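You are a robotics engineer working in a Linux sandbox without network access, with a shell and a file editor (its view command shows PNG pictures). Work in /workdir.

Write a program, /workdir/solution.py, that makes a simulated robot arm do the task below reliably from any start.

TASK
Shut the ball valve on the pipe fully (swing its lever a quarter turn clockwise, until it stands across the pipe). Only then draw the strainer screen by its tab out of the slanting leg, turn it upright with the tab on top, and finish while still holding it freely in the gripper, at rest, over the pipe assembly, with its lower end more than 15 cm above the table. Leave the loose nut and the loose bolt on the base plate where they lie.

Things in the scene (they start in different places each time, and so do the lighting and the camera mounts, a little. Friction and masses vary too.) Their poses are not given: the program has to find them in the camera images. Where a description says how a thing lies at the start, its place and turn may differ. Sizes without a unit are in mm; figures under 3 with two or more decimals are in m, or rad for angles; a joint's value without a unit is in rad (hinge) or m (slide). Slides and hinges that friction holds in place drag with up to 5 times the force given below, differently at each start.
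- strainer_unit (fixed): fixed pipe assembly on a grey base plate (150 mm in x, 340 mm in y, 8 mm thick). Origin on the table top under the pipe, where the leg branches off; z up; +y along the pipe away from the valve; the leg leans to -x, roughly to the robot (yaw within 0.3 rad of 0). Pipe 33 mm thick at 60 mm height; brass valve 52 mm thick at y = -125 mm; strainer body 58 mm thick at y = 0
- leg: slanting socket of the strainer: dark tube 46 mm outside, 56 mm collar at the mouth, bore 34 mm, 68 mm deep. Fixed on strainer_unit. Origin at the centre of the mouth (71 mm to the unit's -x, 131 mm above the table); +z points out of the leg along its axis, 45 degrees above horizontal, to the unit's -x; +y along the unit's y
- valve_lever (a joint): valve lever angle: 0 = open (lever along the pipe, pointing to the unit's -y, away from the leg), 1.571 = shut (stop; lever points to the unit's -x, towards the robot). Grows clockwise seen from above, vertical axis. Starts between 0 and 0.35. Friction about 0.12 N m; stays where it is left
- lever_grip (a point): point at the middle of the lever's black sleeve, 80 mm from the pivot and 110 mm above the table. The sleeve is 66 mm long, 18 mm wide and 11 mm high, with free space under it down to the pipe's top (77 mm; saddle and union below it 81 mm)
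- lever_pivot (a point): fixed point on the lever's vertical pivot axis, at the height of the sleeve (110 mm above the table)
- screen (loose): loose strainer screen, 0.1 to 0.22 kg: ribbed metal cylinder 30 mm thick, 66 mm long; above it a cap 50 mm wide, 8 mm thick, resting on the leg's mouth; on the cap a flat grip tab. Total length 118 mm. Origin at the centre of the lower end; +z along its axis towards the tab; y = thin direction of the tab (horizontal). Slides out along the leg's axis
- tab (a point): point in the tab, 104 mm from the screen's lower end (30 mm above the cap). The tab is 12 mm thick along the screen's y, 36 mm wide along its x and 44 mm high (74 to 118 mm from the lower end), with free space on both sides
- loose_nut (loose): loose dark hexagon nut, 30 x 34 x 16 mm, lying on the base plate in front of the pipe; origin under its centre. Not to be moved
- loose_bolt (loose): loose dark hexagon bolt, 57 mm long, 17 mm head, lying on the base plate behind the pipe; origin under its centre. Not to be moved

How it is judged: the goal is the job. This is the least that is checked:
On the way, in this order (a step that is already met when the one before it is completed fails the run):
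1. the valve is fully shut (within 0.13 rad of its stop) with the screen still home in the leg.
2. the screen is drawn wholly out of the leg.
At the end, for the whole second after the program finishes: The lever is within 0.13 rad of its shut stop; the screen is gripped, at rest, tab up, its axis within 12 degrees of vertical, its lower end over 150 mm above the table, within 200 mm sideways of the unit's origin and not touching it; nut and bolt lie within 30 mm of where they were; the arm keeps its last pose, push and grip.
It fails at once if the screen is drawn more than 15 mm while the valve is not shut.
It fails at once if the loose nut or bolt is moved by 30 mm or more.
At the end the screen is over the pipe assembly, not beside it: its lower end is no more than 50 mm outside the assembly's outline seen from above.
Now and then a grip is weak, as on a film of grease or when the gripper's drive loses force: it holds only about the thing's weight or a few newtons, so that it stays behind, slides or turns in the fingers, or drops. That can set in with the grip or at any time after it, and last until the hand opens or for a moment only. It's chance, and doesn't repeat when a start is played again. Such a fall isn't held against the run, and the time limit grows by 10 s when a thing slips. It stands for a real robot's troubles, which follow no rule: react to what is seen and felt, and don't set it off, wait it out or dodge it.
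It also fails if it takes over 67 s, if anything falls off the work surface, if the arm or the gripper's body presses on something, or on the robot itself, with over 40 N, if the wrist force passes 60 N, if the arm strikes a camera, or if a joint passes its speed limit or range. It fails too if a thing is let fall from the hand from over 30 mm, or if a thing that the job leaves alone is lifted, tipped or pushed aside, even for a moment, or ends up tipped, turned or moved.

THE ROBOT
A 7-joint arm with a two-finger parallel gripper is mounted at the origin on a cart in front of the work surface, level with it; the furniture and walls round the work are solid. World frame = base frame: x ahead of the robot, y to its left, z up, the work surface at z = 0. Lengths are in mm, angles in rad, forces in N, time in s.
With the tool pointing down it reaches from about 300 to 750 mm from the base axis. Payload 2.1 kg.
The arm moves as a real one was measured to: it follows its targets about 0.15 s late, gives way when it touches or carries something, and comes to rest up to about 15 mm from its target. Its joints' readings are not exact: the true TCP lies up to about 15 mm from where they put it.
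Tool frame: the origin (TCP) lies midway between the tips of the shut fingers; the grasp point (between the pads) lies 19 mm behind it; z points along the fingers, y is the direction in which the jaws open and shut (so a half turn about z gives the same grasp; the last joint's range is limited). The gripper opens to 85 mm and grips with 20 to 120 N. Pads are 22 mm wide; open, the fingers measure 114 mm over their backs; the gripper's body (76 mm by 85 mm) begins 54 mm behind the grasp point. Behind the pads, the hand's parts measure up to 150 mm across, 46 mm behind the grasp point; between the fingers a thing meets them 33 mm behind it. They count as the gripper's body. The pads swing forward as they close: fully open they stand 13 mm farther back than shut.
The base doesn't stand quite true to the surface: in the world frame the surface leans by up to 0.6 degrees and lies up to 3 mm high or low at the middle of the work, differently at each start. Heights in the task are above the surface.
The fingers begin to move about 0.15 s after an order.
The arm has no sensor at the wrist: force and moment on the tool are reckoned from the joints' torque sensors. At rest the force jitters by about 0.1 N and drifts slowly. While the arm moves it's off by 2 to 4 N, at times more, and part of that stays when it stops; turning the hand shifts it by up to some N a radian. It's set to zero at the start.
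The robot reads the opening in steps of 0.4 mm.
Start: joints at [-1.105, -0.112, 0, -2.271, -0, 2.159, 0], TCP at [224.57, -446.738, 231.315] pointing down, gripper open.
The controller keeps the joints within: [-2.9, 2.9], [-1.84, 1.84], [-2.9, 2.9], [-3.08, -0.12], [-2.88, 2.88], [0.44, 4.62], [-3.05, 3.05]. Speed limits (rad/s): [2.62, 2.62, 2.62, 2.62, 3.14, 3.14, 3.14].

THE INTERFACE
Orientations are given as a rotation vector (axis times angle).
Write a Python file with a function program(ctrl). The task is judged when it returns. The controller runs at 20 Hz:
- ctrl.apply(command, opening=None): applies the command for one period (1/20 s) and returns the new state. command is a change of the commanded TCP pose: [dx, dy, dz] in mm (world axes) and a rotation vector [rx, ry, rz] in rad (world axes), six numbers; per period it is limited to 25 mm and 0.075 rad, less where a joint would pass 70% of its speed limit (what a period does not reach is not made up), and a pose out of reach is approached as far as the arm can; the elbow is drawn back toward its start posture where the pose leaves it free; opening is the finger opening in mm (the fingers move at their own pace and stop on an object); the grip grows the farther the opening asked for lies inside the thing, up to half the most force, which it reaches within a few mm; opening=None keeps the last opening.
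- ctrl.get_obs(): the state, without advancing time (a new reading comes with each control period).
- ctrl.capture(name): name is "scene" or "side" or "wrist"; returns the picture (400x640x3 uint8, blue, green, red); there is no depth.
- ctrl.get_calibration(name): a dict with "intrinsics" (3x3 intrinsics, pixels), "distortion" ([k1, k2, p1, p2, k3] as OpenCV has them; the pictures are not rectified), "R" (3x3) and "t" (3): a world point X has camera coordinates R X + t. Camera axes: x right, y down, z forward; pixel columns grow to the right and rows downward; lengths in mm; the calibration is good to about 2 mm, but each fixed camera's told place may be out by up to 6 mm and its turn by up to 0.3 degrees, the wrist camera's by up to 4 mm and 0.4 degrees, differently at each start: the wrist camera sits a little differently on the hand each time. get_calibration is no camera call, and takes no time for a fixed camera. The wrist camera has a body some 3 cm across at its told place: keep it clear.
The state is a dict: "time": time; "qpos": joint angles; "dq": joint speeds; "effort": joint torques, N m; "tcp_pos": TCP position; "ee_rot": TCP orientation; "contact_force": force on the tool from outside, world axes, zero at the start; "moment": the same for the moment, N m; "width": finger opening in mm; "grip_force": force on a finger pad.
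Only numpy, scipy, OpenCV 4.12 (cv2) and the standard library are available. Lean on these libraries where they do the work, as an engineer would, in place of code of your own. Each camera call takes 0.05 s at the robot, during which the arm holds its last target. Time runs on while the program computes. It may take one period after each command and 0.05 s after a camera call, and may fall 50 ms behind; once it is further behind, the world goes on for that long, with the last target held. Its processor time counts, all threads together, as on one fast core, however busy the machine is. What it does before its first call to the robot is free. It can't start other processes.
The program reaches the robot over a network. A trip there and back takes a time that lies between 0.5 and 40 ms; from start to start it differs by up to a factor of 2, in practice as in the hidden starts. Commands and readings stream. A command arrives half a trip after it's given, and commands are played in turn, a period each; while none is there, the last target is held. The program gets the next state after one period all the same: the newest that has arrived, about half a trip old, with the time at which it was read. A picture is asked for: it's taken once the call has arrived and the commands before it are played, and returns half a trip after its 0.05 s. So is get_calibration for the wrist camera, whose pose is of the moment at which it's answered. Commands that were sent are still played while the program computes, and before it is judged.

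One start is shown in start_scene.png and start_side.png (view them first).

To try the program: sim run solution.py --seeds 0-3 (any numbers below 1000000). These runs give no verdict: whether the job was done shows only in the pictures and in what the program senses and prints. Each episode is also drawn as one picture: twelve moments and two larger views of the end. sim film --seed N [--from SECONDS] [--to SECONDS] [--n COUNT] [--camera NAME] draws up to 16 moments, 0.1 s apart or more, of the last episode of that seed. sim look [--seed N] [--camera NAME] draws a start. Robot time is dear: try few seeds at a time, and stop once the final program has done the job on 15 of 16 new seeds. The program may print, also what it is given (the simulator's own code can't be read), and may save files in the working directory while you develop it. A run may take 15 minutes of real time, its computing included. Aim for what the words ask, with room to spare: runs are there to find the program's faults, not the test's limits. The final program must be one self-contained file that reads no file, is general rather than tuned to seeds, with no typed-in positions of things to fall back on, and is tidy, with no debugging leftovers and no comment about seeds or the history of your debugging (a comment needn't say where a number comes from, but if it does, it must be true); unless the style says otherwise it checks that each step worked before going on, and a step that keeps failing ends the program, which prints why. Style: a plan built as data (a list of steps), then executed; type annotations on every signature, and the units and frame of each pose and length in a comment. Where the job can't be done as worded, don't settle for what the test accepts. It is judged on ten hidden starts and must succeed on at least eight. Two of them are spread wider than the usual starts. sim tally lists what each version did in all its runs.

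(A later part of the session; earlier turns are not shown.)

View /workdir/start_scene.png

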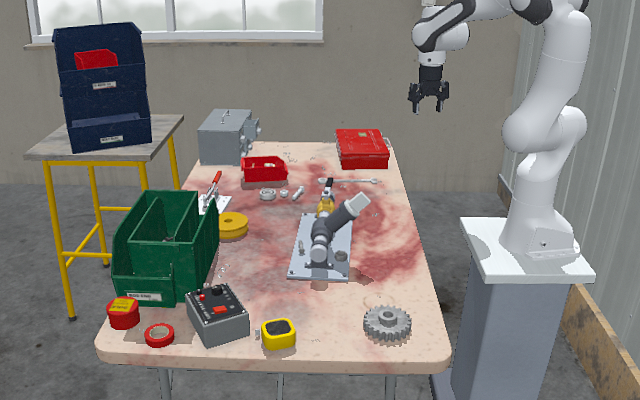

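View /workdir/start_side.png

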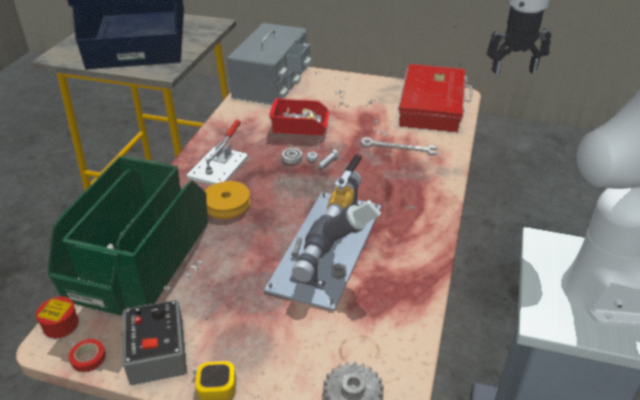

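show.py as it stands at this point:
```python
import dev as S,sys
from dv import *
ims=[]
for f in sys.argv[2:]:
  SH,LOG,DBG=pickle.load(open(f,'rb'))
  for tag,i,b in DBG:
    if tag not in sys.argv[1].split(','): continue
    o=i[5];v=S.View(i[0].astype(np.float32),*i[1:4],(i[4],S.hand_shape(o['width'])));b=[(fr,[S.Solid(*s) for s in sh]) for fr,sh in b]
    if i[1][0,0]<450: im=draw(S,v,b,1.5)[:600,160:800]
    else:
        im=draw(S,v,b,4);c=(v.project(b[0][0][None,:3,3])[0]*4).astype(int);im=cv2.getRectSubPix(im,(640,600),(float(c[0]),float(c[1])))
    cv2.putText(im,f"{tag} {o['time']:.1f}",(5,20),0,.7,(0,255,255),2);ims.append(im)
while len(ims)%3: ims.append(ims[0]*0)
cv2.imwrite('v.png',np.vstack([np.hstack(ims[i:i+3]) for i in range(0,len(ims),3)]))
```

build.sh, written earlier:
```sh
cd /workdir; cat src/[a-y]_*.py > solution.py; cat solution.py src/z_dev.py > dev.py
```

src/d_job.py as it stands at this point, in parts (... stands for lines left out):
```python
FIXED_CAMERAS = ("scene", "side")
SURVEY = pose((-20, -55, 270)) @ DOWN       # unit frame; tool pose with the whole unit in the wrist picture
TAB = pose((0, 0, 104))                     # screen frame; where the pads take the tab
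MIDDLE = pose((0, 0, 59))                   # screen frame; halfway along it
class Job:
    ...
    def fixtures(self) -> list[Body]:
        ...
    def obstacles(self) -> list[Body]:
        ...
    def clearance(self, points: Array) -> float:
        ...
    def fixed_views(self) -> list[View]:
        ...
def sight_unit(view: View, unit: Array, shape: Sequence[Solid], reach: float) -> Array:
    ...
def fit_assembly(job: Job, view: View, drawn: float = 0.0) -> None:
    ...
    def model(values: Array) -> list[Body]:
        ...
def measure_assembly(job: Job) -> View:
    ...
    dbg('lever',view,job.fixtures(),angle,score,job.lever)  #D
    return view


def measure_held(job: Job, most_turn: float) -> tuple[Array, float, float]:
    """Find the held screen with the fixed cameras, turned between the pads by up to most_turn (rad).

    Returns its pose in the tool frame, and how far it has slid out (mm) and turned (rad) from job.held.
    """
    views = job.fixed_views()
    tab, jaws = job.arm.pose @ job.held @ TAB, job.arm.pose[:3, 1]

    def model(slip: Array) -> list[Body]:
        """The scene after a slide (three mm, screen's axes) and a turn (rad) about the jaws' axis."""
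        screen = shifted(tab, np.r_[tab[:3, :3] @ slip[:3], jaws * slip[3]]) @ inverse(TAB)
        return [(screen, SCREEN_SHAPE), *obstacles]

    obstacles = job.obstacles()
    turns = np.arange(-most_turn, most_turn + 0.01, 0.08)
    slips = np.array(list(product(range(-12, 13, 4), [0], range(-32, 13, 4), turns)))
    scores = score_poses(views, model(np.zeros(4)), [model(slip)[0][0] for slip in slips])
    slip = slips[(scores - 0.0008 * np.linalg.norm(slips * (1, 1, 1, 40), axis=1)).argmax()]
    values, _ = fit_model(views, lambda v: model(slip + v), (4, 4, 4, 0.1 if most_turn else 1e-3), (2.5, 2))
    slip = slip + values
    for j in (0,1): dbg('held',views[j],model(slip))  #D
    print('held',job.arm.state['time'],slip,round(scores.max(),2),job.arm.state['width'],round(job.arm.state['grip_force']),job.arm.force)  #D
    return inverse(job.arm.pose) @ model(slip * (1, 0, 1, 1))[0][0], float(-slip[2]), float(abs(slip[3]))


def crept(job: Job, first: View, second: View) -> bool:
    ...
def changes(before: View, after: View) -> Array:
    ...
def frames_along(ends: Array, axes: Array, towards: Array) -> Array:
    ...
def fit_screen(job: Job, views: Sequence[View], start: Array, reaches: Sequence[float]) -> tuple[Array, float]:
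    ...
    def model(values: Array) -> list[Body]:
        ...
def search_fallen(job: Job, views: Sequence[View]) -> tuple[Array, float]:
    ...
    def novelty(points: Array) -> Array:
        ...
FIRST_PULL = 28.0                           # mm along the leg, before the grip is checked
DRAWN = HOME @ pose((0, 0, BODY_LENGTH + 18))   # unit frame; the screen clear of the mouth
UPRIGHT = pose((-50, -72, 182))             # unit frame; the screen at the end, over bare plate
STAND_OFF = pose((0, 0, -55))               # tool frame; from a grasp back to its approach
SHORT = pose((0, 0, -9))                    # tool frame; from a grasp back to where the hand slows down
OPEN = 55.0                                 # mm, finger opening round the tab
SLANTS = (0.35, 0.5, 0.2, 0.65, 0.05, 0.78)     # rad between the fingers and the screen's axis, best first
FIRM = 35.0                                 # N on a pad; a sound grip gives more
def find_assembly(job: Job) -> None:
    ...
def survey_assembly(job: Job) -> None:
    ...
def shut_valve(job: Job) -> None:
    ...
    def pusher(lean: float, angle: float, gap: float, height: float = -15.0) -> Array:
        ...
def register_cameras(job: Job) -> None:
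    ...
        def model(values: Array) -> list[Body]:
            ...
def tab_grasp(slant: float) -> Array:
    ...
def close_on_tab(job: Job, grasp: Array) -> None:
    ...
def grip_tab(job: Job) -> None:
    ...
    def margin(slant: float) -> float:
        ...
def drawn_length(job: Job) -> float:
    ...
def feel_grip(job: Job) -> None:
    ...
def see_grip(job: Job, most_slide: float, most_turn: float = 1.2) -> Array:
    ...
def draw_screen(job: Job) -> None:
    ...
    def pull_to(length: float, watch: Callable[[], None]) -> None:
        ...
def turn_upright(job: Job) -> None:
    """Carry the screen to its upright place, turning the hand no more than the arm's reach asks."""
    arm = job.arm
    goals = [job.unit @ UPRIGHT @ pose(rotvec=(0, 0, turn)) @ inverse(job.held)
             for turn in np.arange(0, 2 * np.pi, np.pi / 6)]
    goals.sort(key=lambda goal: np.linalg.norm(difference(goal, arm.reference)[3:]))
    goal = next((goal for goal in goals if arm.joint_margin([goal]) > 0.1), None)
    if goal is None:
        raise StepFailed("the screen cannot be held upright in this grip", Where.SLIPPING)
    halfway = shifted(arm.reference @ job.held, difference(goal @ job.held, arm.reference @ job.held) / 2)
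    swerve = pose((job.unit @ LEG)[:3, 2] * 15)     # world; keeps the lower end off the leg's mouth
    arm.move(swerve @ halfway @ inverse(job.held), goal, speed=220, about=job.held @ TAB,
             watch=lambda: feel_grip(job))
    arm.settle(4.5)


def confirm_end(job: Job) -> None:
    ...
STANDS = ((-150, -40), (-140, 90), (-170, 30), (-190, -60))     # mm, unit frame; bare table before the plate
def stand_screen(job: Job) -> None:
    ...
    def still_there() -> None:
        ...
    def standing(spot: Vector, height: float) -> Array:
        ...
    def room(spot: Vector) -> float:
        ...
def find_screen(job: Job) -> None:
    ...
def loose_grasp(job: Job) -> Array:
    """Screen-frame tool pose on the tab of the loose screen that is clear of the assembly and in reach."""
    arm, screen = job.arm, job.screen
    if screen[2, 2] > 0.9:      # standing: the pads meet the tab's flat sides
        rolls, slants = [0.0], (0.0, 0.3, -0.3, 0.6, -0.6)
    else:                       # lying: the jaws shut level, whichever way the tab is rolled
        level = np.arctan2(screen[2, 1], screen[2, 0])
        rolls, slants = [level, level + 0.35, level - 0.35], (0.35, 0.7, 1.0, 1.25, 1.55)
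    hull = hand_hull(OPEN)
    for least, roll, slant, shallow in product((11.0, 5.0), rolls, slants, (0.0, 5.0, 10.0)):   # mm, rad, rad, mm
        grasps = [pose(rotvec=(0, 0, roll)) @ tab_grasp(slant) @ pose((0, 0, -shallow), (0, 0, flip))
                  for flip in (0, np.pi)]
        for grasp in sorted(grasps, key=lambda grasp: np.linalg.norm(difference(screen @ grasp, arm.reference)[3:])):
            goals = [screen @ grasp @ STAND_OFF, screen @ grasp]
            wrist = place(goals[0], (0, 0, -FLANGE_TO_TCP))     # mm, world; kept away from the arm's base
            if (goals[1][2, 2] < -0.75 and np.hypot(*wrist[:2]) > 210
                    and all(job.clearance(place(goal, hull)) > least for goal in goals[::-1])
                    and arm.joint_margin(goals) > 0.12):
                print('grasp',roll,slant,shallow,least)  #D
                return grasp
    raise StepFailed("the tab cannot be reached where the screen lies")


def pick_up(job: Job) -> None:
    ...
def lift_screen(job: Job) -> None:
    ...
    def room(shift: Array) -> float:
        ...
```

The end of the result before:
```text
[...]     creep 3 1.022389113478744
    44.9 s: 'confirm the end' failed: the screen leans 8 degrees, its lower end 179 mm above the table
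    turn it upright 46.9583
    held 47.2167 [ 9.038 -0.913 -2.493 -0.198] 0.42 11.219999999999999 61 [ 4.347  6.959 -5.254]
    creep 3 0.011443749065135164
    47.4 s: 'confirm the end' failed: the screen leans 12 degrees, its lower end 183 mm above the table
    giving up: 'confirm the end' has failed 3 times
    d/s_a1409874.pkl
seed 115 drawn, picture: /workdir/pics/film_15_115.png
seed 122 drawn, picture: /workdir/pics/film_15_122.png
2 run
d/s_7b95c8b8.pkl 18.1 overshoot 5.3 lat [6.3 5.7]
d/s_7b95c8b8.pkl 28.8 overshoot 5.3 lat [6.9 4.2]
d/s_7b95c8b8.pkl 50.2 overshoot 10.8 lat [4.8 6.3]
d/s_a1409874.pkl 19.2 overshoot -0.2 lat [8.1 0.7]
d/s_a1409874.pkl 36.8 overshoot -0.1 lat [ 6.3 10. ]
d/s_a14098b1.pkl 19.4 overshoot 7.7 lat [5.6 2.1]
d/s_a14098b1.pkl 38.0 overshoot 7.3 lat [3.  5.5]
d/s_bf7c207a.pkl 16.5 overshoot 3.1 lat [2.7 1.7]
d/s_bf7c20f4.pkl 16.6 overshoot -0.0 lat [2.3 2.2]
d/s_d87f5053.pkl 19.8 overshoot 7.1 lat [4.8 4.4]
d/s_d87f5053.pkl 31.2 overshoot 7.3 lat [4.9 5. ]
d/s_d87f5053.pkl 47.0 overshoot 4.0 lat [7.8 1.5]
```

```bash
cd /workdir; python3 - <<'E'
import pickle
b=pickle.load(open('/workdir/d/s_a1409874.pkl','rb'))
D=[d for d in b[2] if d[0] in('held',)][-4:]+[d for d in b[2] if d[0] in('close',)]
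l=D[-2];SH=b[0]
import numpy as np
n,im,c,o=SH[-1];cam=np.eye(4);cam[:3,:3]=c['R'];cam[:3,3]=c['t']
D.append(('held',(im,c['intrinsics'],c['distortion'],np.linalg.inv(cam),l[1][4],o),l[2]))
pickle.dump((0,0,D),open('/workdir/tmp.pkl','wb'))
E
python3 show.py close,held tmp.pkl; cat > t9.py <<'E'
import dev as S
from dev import *
SH,LOG,D=pickle.load(open('d/s_bf7c20f4.pkl','rb'))
d=[d for d in D if d[0]=='fallen'][0];scr,U=d[2][0][0],d[2][1][0]
class C:
    def get_obs(s): return d[1][5]
a=Arm(C());a.posture=LOG[0][2]['qpos'];job=Job(a,unit=U,screen=scr,lever=1.57)
level = np.arctan2(scr[2, 1], scr[2, 0]);hull=hand_hull(55)
for r,sl in product((0,.2,-.2),(1.25,1.4,1.55)):
  for ax in (0,7):
    g=scr@pose((0,0,ax),(0,0,level+r))@tab_grasp(sl)@pose((0,0,-10))
    print(r,sl,ax,round(job.clearance(place(g,hull)),1),round(job.clearance(place(g@STAND_OFF,hull)),1),place(g@STAND_OFF,(0,0,-280)),[round(a.joint_margin([g@pose(rotvec=(0,0,f))@STAND_OFF,g@pose(rotvec=(0,0,f))]),2) for f in (0,np.pi)],round(job.clearance(place(g@pose(rotvec=(0,0,np.pi)),hull)),1))
E
python3 t9.py
```

View /workdir/v.png

```text
0 1.25 0 15.2 45.0 [269.52  -52.345 338.045] [np.float64(-0.02), np.float64(0.06)] 15.2
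0 1.25 7 15.7 51.5 [262.742 -54.044 338.45 ] [np.float64(-0.04), np.float64(0.04)] 15.7
0 1.4 0 8.5 32.8 [316.074 -40.675 347.17 ] [np.float64(0.09), np.float64(0.13)] 8.5
0 1.4 7 15.0 38.6 [309.296 -42.374 347.575] [np.float64(0.07), np.float64(0.12)] 15.0
0 1.55 0 1.5 18.6 [363.428 -28.804 349.021] [np.float64(0.22), np.float64(0.15)] 1.5
0 1.55 7 4.3 24.7 [356.65  -30.503 349.426] [np.float64(0.2), np.float64(0.2)] 4.3
0.2 1.25 0 8.7 43.8 [254.229   7.186 331.889] [np.float64(-0.03), np.float64(-0.01)] 8.7
0.2 1.25 7 9.3 50.0 [247.451   5.487 332.294] [np.float64(-0.04), np.float64(-0.0)] 9.3
0.2 1.4 0 9.3 34.8 [300.196  21.144 340.777] [np.float64(0.04), np.float64(0.08)] 9.3
0.2 1.4 7 9.8 41.3 [293.417  19.444 341.182] [np.float64(0.02), np.float64(0.06)] 9.8
0.2 1.55 0 0.8 25.0 [347.319  33.913 342.535] [np.float64(0.18), np.float64(0.19)] 0.8
0.2 1.55 7 7.2 29.8 [340.54   32.214 342.94 ] [np.float64(0.15), np.float64(0.17)] 7.2
-0.2 1.25 0 8.4 43.0 [ 284.119 -112.049  331.889] [np.float64(0.09), np.float64(0.14)] 8.4
-0.2 1.25 7 9.0 48.5 [ 277.341 -113.748  332.294] [np.float64(0.07), np.float64(0.12)] 9.0
-0.2 1.4 0 9.0 30.2 [ 331.234 -102.673  340.777] [np.float64(0.19), np.float64(0.22)] 9.0
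-0.2 1.4 7 9.5 34.0 [ 324.455 -104.372  341.182] [np.float64(0.18), np.float64(0.21)] 9.5
-0.2 1.55 0 9.2 15.9 [378.808 -91.704 342.535] [np.float64(0.3), np.float64(0.3)] 9.2
-0.2 1.55 7 9.7 22.7 [372.03  -93.404 342.94 ] [np.float64(0.28), np.float64(0.28)] 9.7
```

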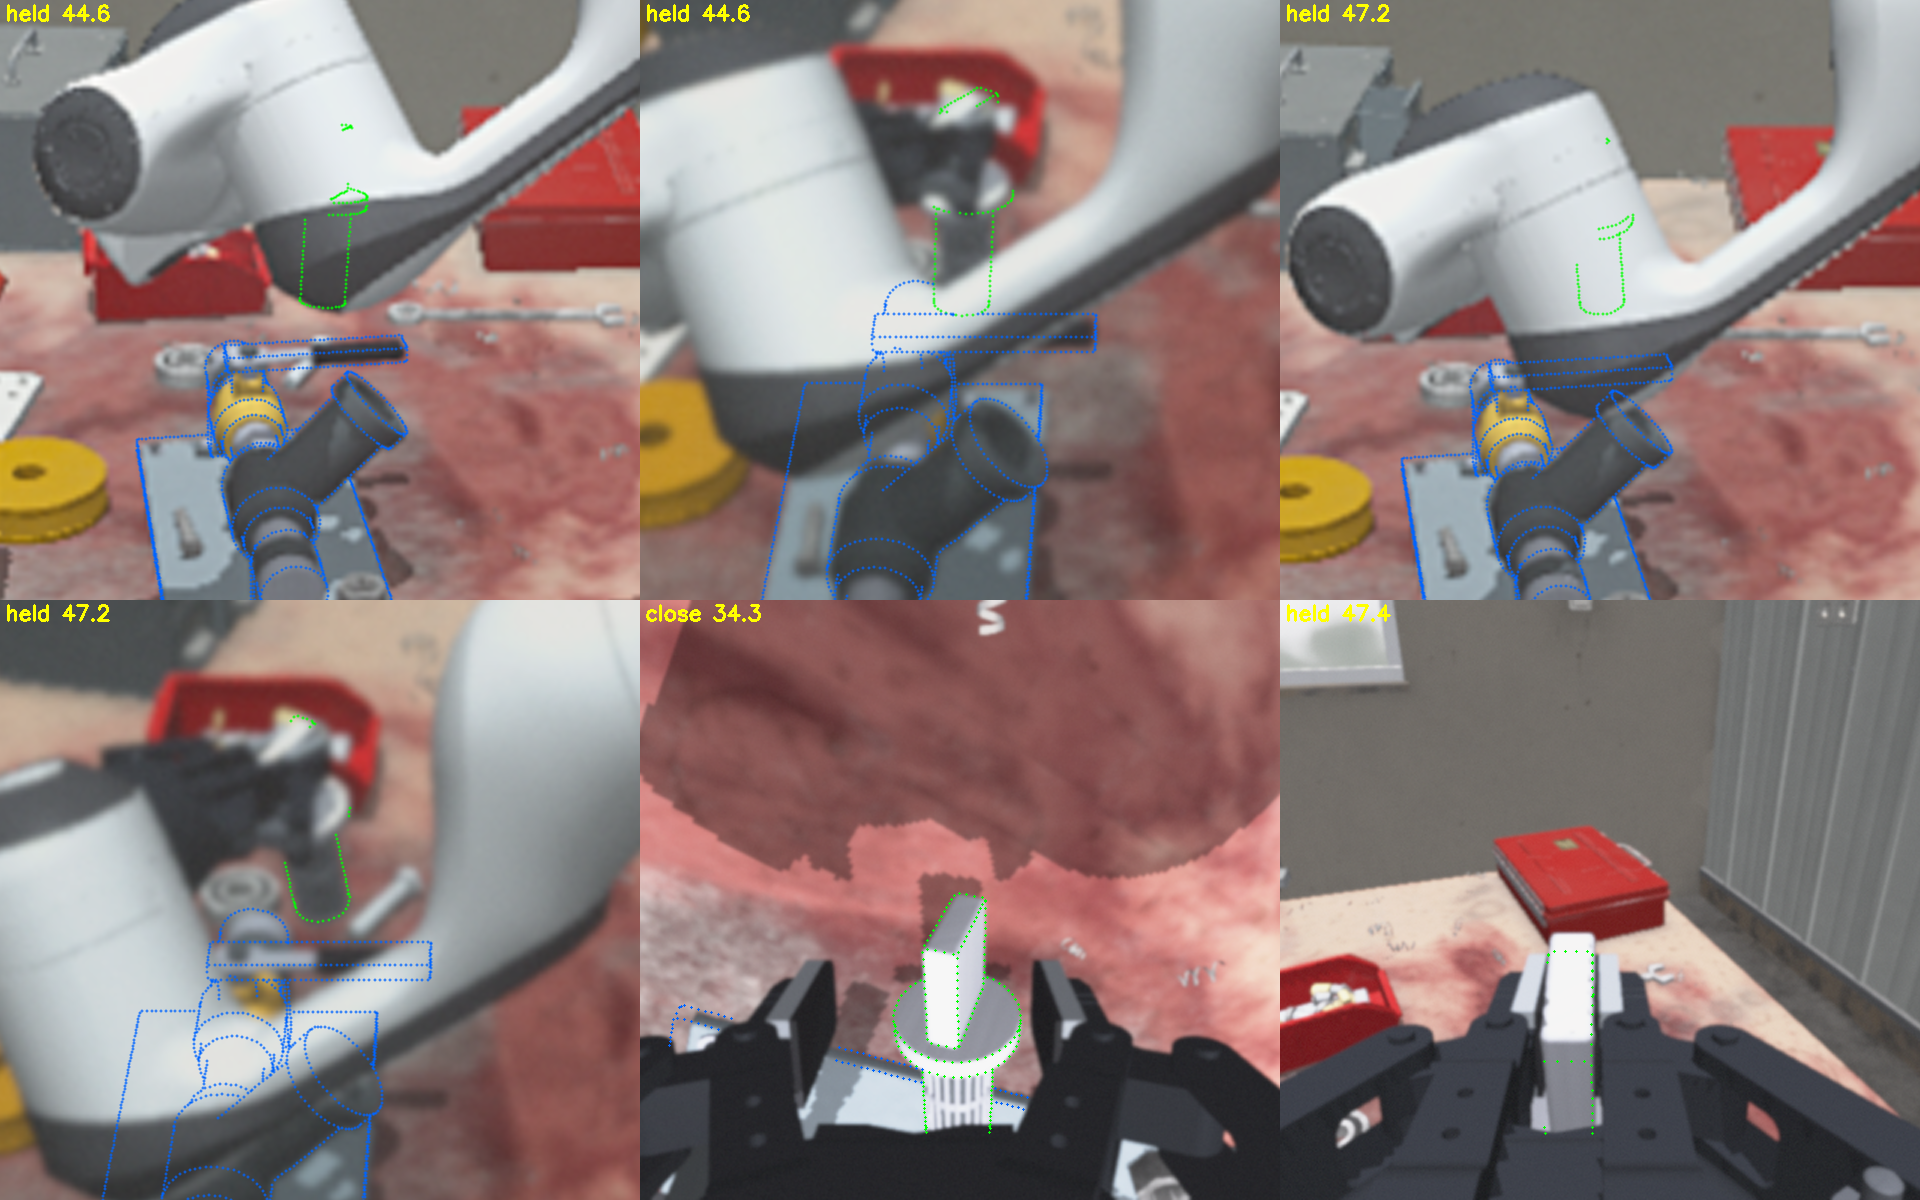

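```bash
cd /workdir; python3 - <<'E'
s=open('src/d_job.py').read()
s=s.replace("rolls, slants = [level, level + 0.35, level - 0.35], (0.35, 0.7, 1.0, 1.25, 1.55)","rolls, slants = level + np.array([0, 0.2, -0.2, 0.45, -0.45]), (0.35, 0.7, 1.0, 1.2, 1.4, 1.55)")
s=s.replace('''        grasps = [pose(rotvec=(0, 0, roll)) @ tab_grasp(slant) @ pose((0, 0, -shallow), (0, 0, flip))
                  for flip in (0, np.pi)]
''','''        on_tab = pose((0, 0, 0.6 * shallow * abs(np.sin(slant))), (0, 0, roll)) @ tab_grasp(slant)
        grasps = [on_tab @ pose((0, 0, -shallow), (0, 0, flip)) for flip in (0, np.pi)]
''').replace("arm.joint_margin(goals) > 0.12","arm.joint_margin(goals) > 0.1")
s=s.replace('''    goals.sort(key=lambda goal: np.linalg.norm(difference(goal, arm.reference)[3:]))
''','''
    def cost(goal: Array) -> tuple[bool, float]:
        """Whether the wrist would hide the screen from a fixed camera, and the turn (rad) to a world pose."""
        sights = np.array([view.camera[:3, 3] - goal[:3, 3] for view in job.before[1:]])
        hides = (sights @ -goal[:3, 2] > 0.68 * np.linalg.norm(sights, axis=1)).any()
        return bool(hides), float(np.linalg.norm(difference(goal, arm.reference)[3:]))

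    goals.sort(key=cost)
''')
s=s.replace('''turning the hand no more than the arm's reach asks."""''','''with the least turn of the hand that keeps it in reach and in sight."""''')
s=s.replace('''from job.held.
    """''','''from job.held.
    If the cameras do not show it clearly, job.held stands.
    """''')
s=s.replace('''    slip = slips[(scores''','''    if scores.max() < 0.44:
        print(f"{job.arm.state['time']:.1f} s: the fixed cameras do not show the held screen clearly")
        return job.held, 0.0, 0.0
    slip = slips[(scores''')
open('src/d_job.py','w').write(s)
E
sh build.sh; cat >> t9.py <<'E'
import time;t=time.time();loose_grasp(job);print(time.time()-t)
cams=[np.array([565,1288,751.]),np.array([277,974,919.])]
for x,y,yaw,sl in product((520,690),(-80,200),(-.3,.3),(.2,.78)):
    g=pose((x,y,0),(0,0,yaw))@UPRIGHT@tab_grasp(sl);print(x,y,yaw,sl,[round(float((c-g[:3,3])@-g[:3,2]/np.linalg.norm(c-g[:3,3])),2) for c in cams])
E
python3 t9.py | tail -18
```

```text
grasp 0.2496610416248667 1.4 10.0 11.0
0.02310967445373535
520 -80 -0.3 0.2 [0.27, 0.42]
520 -80 -0.3 0.78 [0.09, 0.09]
520 -80 0.3 0.2 [0.37, 0.5]
520 -80 0.3 0.78 [0.46, 0.42]
520 200 -0.3 0.2 [0.34, 0.52]
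520 200 -0.3 0.78 [0.15, 0.17]
520 200 0.3 0.2 [0.44, 0.59]
520 200 0.3 0.78 [0.5, 0.46]
690 -80 -0.3 0.2 [0.25, 0.38]
690 -80 -0.3 0.78 [0.01, 0.01]
690 -80 0.3 0.2 [0.35, 0.46]
690 -80 0.3 0.78 [0.38, 0.33]
690 200 -0.3 0.2 [0.32, 0.47]
690 200 -0.3 0.78 [0.06, 0.06]
690 200 0.3 0.2 [0.41, 0.54]
690 200 0.3 0.78 [0.41, 0.34]
```

```bash
cd /workdir; cat dev.py tl > f2.py; sim run f2.py --seeds 122,115| grep -v -e '^ *fit' -e '^ *reg' -e inleg -e '^     0\.' -e lever
```

```text
seed 122: ran (43.83 s, 1.68 s of it while the program computed)
  peaks (forces smoothed over 0.04 s; joint_speed as a share of its limit): {'wrist_N': 21.92, 'joint_speed': 0.5}
  printed:
    coarse [516.    56.     0.     0.     0.    -0.16] 0.6479620933532715
    find the assembly 0.1333
    survey the assembly 3.4083
    lean 0.0
    push 1.8 15.9 [ -89.413 -144.037   95.697]
    shut the valve 11.9167
    slant 0.78 0.3761265449124229
    grip 17.0833 11.219999999999999 60.63130259513855 [-0.475  0.427 -0.243]
    grip the tab 17.0833
    held 18.175 [-0.517 -0.047 -0.496 -0.   ] 0.66 11.219999999999999 60 [ 0.538  0.856 -3.019]
    held 19.6083 [ 0.366  2.668  2.671 -0.001] 0.62 11.219999999999999 60 [ 0.819 -1.279 -2.278]
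    draw the screen 19.6083
    turn it upright 22.9167
    23.6 s: the fixed cameras do not show the held screen clearly
    23.6 s: 'confirm the end' failed: the fingers have shut on nothing
    fallen [-152  -54    0] 0.86440057 [(array([-108.966,  -62.375,   14.874]), array([-0.976,  0.184,  0.12 ]), 0.62), (array([-110.956,  -29.85 ,   32.856]), array([-0.969, -0.239, -0.07 ]), 0.49), (array([-239.682,  -52.925,   36.352]), array([ 0.978, -0.162, -0.131]), 0.41)]
    find the screen 28.0
    grasp -0.47495722787301514 1.55 5.0 11.0
    close 0.5724455938641482 [ 2.051  6.321 -0.179 -0.002 -0.01   0.021]
    grip 35.075 11.219999999999999 62.27065443992615 [-0.064 -0.111  0.713]
    pick the screen up 35.075
    lift [ 0.  0. 12.] 10.0
    lift the screen 37.375
    turn it upright 42.075
    held 42.3 [14.854  1.457  9.145  0.026] 0.57 11.219999999999999 62 [ 0.952  0.877 -3.539]
    creep 6 0.007006922035577052
    confirm the end 42.525
    d/s_bf7c20a7.pkl
seed 115: ran (47.34 s, 1.61 s of it while the program computed)
  peaks (forces smoothed over 0.04 s; joint_speed as a share of its limit): {'wrist_N': 21.1, 'joint_speed': 0.58}
  printed:
    coarse [648.   52.    0.    0.    0.    0.2] 0.6894387006759644
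    find the assembly 0.1417
    survey the assembly 3.7167
    lean 0.0
    push 1.81 15.4 [ -91.433 -141.633  102.075]
    shut the valve 13.225
    slant 0.35 0.4048368284979409
    grip 19.7667 11.219999999999999 59.10081088542938 [-1.551  0.13   1.751]
    grip the tab 19.7667
    held 20.925 [-3.99  -5.518 -0.976  0.   ] 0.66 11.219999999999999 58 [-0.674  1.711 -1.198]
    held 22.3833 [-0.253 -0.004  2.526  0.003] 0.61 11.219999999999999 58 [-0.919 -0.642 -1.953]
    draw the screen 22.3833
    turn it upright 25.675
    26.4 s: the fixed cameras do not show the held screen clearly
    26.4 s: 'confirm the end' failed: the fingers have shut on nothing
    fallen [-134 -102    0] 0.96449804 [(array([-71.808, -80.307,  18.827]), array([-0.807, -0.59 ,  0.043]), 0.61), (array([-73.132, -64.291,  31.443]), array([-0.754, -0.656, -0.041]), 0.5), (array([-186.756, -145.064,   15.901]), array([0.678, 0.723, 0.134]), 0.42)]
    find the screen 30.15
    grasp 0.35000421302721496 1.4 10.0 11.0
    close 0.7041231568708631 [ 0.426  8.283  1.479  0.013 -0.041  0.006]
    grip 37.3417 11.219999999999999 60.72142839431763 [-0.334 -0.258  0.228]
    pick the screen up 37.3417
    lift [-29.356  -6.183  11.929] 10.0
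    lift the screen 39.7917
    turn it upright 45.5417
    held 45.8 [-6.097  1.54  11.799 -0.056] 0.56 11.219999999999999 61 [ 0.099 -2.124 -4.341]
    creep 3 0.009638637300150011
    confirm the end 46.0333
    d/s_a1409825.pkl
seed 115 drawn, picture: /workdir/pics/film_17_115.png
seed 122 drawn, picture: /workdir/pics/film_17_122.png
2 run
```

```bash
cd /workdir; grep -n "dbg\|#D\|print(" solution.py; python3 - <<'E'
import ast
src=open('solution.py').read();t=ast.parse(src)
for n in ast.walk(t):
    if isinstance(n,ast.FunctionDef):
        if n.returns is None or any(a.annotation is None and a.arg!='self' for a in n.args.args+([n.args.vararg] if n.args.vararg else [])): print('unannotated',n.name)
names=[n.id for n in ast.walk(t) if isinstance(n,ast.Name) and isinstance(n.ctx,ast.Load)]+[n.attr for n in ast.walk(t) if isinstance(n,ast.Attribute)]
for n in ast.walk(t):
    if isinstance(n,ast.Name) and isinstance(n.ctx,ast.Store) and n.id not in names: print('unused',n.id,n.lineno)
    if isinstance(n,ast.FunctionDef) and n.name not in names: print('unused',n.name)
print(len(src.split('\n')),[i+1 for i,l in enumerate(src.split('\n')) if len(l)>120])
E
sim run solution.py --seeds 200-203
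```

```text
689:        print(f"{job.arm.state['time']:.1f} s: the fixed cameras do not show the held screen clearly")
999:    print(f"done: the lever is at {job.lever:.2f} rad, {report}")
1176:            print(f"{job.arm.state['time']:.1f} s: '{step.name}' failed: {failure}")
1178:                print(f"giving up: '{step.name}' has failed {TRIES} times")
unused program
unused _ 776
unused _ 1031
unused _ 1039
unused _ 498
unused _ 503
unused _ 553
unused _ 653
unused _ 660
unused _ 665
unused _ 692
unused _ 734
unused _ 812
unused _ 1028
unused _ 1028
unused _ 312
unused _ 312
unused _ 574
unused _ 653
unused _ 653
unused _ 1018
unused _ 1033
unused _ 93
unused _ 99
unused _ 950
unused _ 950
1185 []
seed 200: ran (26.68 s, 0.98 s of it while the program computed)
  peaks (forces smoothed over 0.04 s; joint_speed as a share of its limit): {'wrist_N': 20.55, 'joint_speed': 0.56}
  printed:
    done: the lever is at 1.57 rad, the screen leans 1 degrees, its lower end 187 mm above the table
seed 201: ran (27.63 s, 0.98 s of it while the program computed)
  peaks (forces smoothed over 0.04 s; joint_speed as a share of its limit): {'wrist_N': 21.85, 'joint_speed': 0.51}
  printed:
    done: the lever is at 1.57 rad, the screen leans 2 degrees, its lower end 186 mm above the table
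seed 202: ran (27.5 s, 0.97 s of it while the program computed)
  peaks (forces smoothed over 0.04 s; joint_speed as a share of its limit): {'wrist_N': 19.79, 'joint_speed': 0.56}
  printed:
    done: the lever is at 1.57 rad, the screen leans 1 degrees, its lower end 190 mm above the table
seed 203: ran (26.74 s, 0.98 s of it while the program computed)
  peaks (forces smoothed over 0.04 s; joint_speed as a share of its limit): {'wrist_N': 19.4, 'joint_speed': 0.51}
  printed:
    done: the lever is at 1.58 rad, the screen leans 1 degrees, its lower end 186 mm above the table
seed 200 drawn, picture: /workdir/pics/film_21_200.png
seed 201 drawn, picture: /workdir/pics/film_21_201.png
seed 202 drawn, picture: /workdir/pics/film_21_202.png
seed 203 drawn, picture: /workdir/pics/film_21_203.png
4 run
```

```bash
cd /workdir; sim run solution.py --seeds 204-207; cat > ends.py <<'E'
import sys,glob,cv2,numpy as np,os
T=[]
for s in range(int(sys.argv[1]),int(sys.argv[2])+1):
    im=cv2.imread(max(glob.glob(f'pics/film_*_{s}.png'),key=os.path.getmtime))
    e=im[675:,600:][40:400,150:500];b=cv2.resize(im[:225,:300][80:180,100:200],(200,200));e=cv2.convertScaleAbs(e,alpha=1.4)
    cv2.putText(e,str(s),(5,25),0,.8,(0,255,255),2);T.append(cv2.resize(e,None,fx=1.35,fy=1.35))
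cv2.imwrite('v.png',np.vstack([np.hstack(T[i:i+4]) for i in range(0,len(T),4)]))
E
python3 ends.py 200 207
```

View /workdir/v.png

```text
seed 204: ran (27.56 s, 1.05 s of it while the program computed)
  peaks (forces smoothed over 0.04 s; joint_speed as a share of its limit): {'wrist_N': 24.84, 'joint_speed': 0.41}
  printed:
    done: the lever is at 1.58 rad, the screen leans 1 degrees, its lower end 189 mm above the table
seed 205: ran (26.54 s, 0.99 s of it while the program computed)
  peaks (forces smoothed over 0.04 s; joint_speed as a share of its limit): {'wrist_N': 21.35, 'joint_speed': 0.53}
  printed:
    done: the lever is at 1.57 rad, the screen leans 2 degrees, its lower end 186 mm above the table
seed 206: ran (26.02 s, 0.99 s of it while the program computed)
  peaks (forces smoothed over 0.04 s; joint_speed as a share of its limit): {'wrist_N': 22.03, 'joint_speed': 0.46}
  printed:
    done: the lever is at 1.56 rad, the screen leans 2 degrees, its lower end 188 mm above the table
seed 207: ran (26.35 s, 0.94 s of it while the program computed)
  peaks (forces smoothed over 0.04 s; joint_speed as a share of its limit): {'wrist_N': 22.96, 'joint_speed': 0.52}
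  printed:
    done: the lever is at 1.57 rad, the screen leans 1 degrees, its lower end 187 mm above the table
seed 204 drawn, picture: /workdir/pics/film_25_204.png
seed 205 drawn, picture: /workdir/pics/film_25_205.png
seed 206 drawn, picture: /workdir/pics/film_25_206.png
seed 207 drawn, picture: /workdir/pics/film_25_207.png
4 run
```

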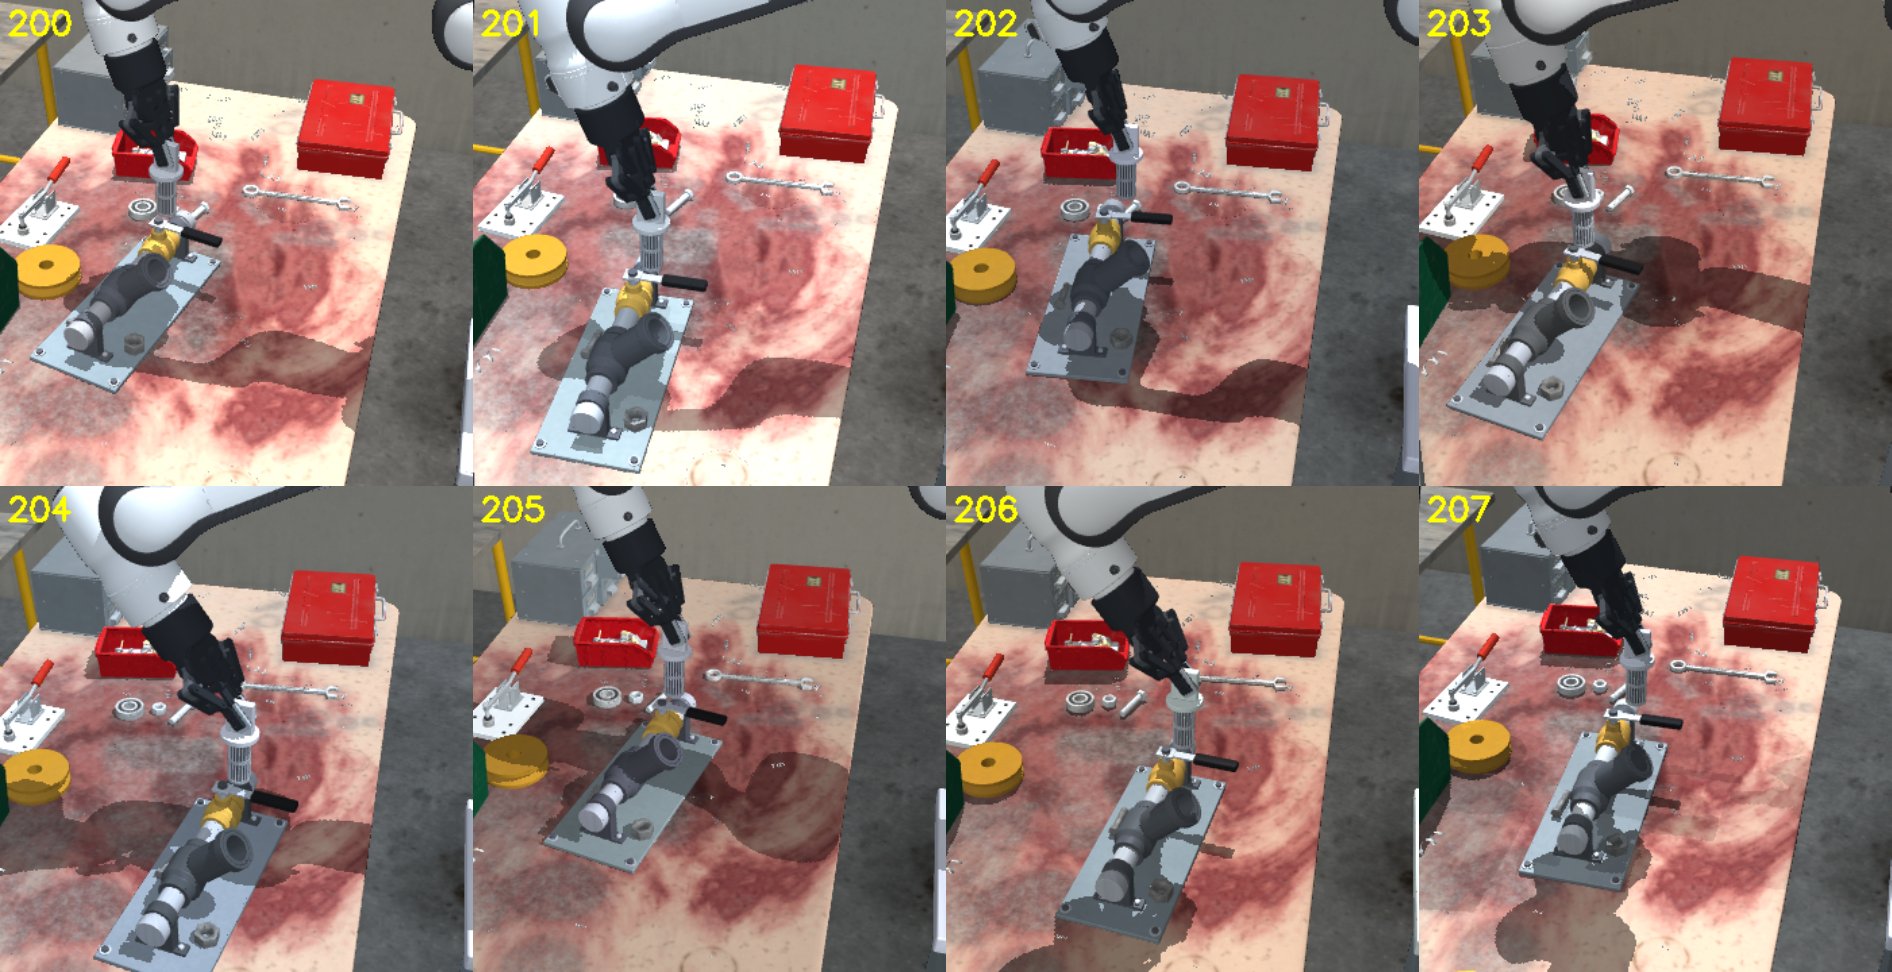

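```bash
cd /workdir; sim run solution.py --seeds 208-211 | grep -v drawn; sim run solution.py --seeds 212-215 | grep -v drawn; python3 ends.py 208 215
```

View /workdir/v.png

```text
seed 208: ran (26.62 s, 0.98 s of it while the program computed)
  peaks (forces smoothed over 0.04 s; joint_speed as a share of its limit): {'wrist_N': 20.95, 'joint_speed': 0.58}
  printed:
    done: the lever is at 1.57 rad, the screen leans 1 degrees, its lower end 189 mm above the table
seed 209: ran (26.5 s, 0.95 s of it while the program computed)
  peaks (forces smoothed over 0.04 s; joint_speed as a share of its limit): {'wrist_N': 21.59, 'joint_speed': 0.48}
  printed:
    done: the lever is at 1.57 rad, the screen leans 1 degrees, its lower end 189 mm above the table
seed 210: ran (25.77 s, 0.94 s of it while the program computed)
  peaks (forces smoothed over 0.04 s; joint_speed as a share of its limit): {'wrist_N': 21.35, 'joint_speed': 0.54}
  printed:
    done: the lever is at 1.58 rad, the screen leans 0 degrees, its lower end 187 mm above the table
seed 211: ran (26.47 s, 1.01 s of it while the program computed)
  peaks (forces smoothed over 0.04 s; joint_speed as a share of its limit): {'wrist_N': 20.98, 'joint_speed': 0.54}
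  printed:
    done: the lever is at 1.57 rad, the screen leans 0 degrees, its lower end 188 mm above the table
4 run
seed 212: ran (25.97 s, 1.02 s of it while the program computed)
  peaks (forces smoothed over 0.04 s; joint_speed as a share of its limit): {'wrist_N': 20.96, 'joint_speed': 0.53}
  printed:
    19.4 s: the fixed cameras do not show the held screen clearly
    done: the lever is at 1.57 rad, the screen leans 2 degrees, its lower end 189 mm above the table
seed 213: ran (26.17 s, 0.97 s of it while the program computed)
  peaks (forces smoothed over 0.04 s; joint_speed as a share of its limit): {'wrist_N': 21.21, 'joint_speed': 0.49}
  printed:
    done: the lever is at 1.57 rad, the screen leans 1 degrees, its lower end 184 mm above the table
seed 214: ran (26.7 s, 1.0 s of it while the program computed)
  peaks (forces smoothed over 0.04 s; joint_speed as a share of its limit): {'wrist_N': 21.83, 'joint_speed': 0.55}
  printed:
    done: the lever is at 1.57 rad, the screen leans 1 degrees, its lower end 184 mm above the table
seed 215: ran (26.23 s, 0.94 s of it while the program computed)
  peaks (forces smoothed over 0.04 s; joint_speed as a share of its limit): {'wrist_N': 21.66, 'joint_speed': 0.51}
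  printed:
    done: the lever is at 1.57 rad, the screen leans 1 degrees, its lower end 188 mm above the table
4 run
```

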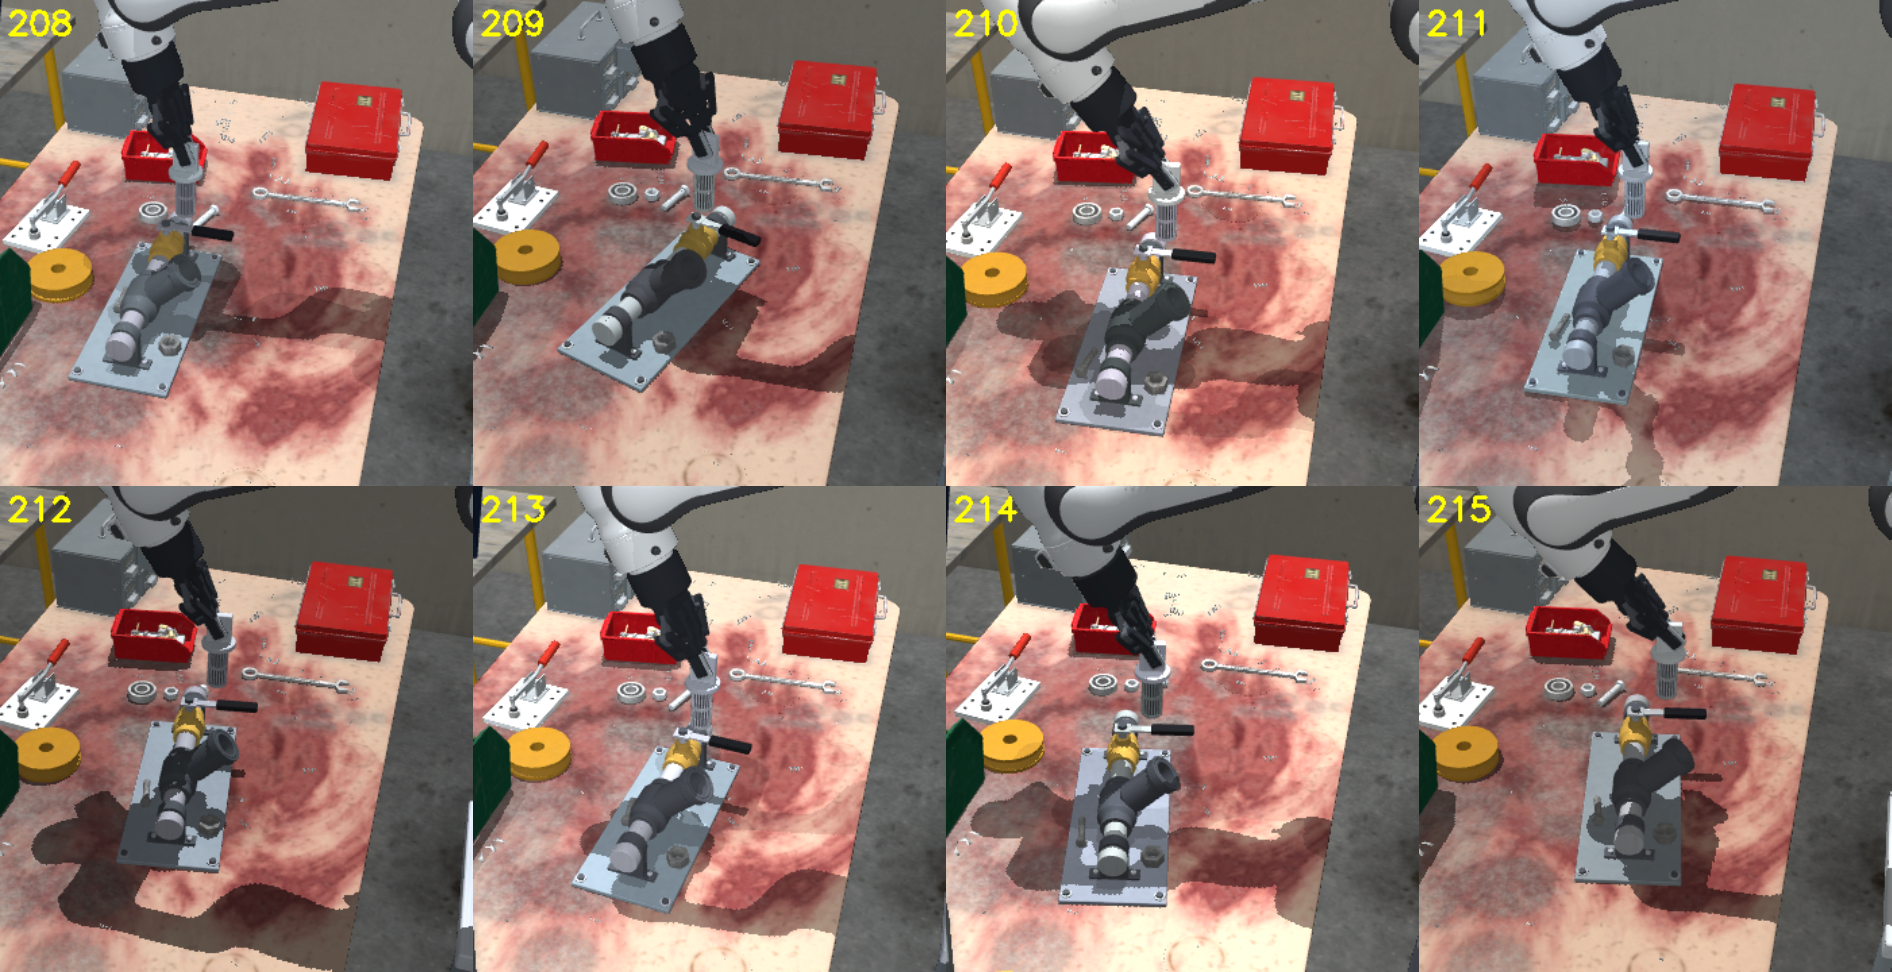

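```bash
cd /workdir; sim tally; mkdir -p development; mv d lk src build.sh tl tmp.pkl v.png v2.png development/; for f in *.py; do [ $f = solution.py ] || mv $f development/; done; rm -rf __pycache__; ls; sim tally solution.py | tail -5
```

```text
version 1, p0.py: 1 runs, on seeds 0; peak wrist force 0 N, highest fall 0 mm, largest shift of a thing to be left alone 0 mm
version 2, p1.py: 3 runs, on seeds 1-3; peak wrist force 1 N, highest fall 0 mm, largest shift of a thing to be left alone 0 mm
version 3, dev.py: 1 runs, on seeds 3; peak wrist force 21 N, highest fall 0 mm, largest shift of a thing to be left alone 0 mm
version 4, dev.py: 2 runs, on seeds 2-3; peak wrist force 22 N, highest fall 0 mm, largest shift of a thing to be left alone 0 mm
version 5, dev.py: 2 runs, on seeds 1-2; peak wrist force 21 N, highest fall 406 mm, largest shift of a thing to be left alone 0 mm
version 6, f1.py: 1 runs, on seeds 4; peak wrist force 18 N, highest fall 0 mm, largest shift of a thing to be left alone 0 mm
version 7, f2.py: 1 runs, on seeds 5; peak wrist force 23 N, highest fall 152 mm, largest shift of a thing to be left alone 0 mm
version 8, f1.py: 1 runs, on seeds 115; peak wrist force 22 N, highest fall 47 mm, largest shift of a thing to be left alone 0 mm
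version 9, f2.py: 1 runs, on seeds 122; peak wrist force 23 N, highest fall 126 mm, largest shift of a thing to be left alone 0 mm
version 10, f2.py: 2 runs, on seeds 115,122; peak wrist force 22 N, highest fall 139 mm, largest shift of a thing to be left alone 0 mm
version 11, f2.py: 2 runs, on seeds 115,122; peak wrist force 22 N, highest fall 154 mm, largest shift of a thing to be left alone 0 mm
version 12, solution.py as it stands: 16 runs, on seeds 200-215; peak wrist force 25 N, highest fall 0 mm, largest shift of a thing to be left alone 0 mm
development
pics
solution.py
start_scene.png
start_side.png
version 8, f1.py: 1 runs, on seeds 115; peak wrist force 22 N, highest fall 47 mm, largest shift of a thing to be left alone 0 mm
version 9, f2.py: 1 runs, on seeds 122; peak wrist force 23 N, highest fall 126 mm, largest shift of a thing to be left alone 0 mm
version 10, f2.py: 2 runs, on seeds 115,122; peak wrist force 22 N, highest fall 139 mm, largest shift of a thing to be left alone 0 mm
version 11, f2.py: 2 runs, on seeds 115,122; peak wrist force 22 N, highest fall 154 mm, largest shift of a thing to be left alone 0 mm
version 12, solution.py as it stands: 16 runs, on seeds 200-215; peak wrist force 25 N, highest fall 0 mm, largest shift of a thing to be left alone 0 mm
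```

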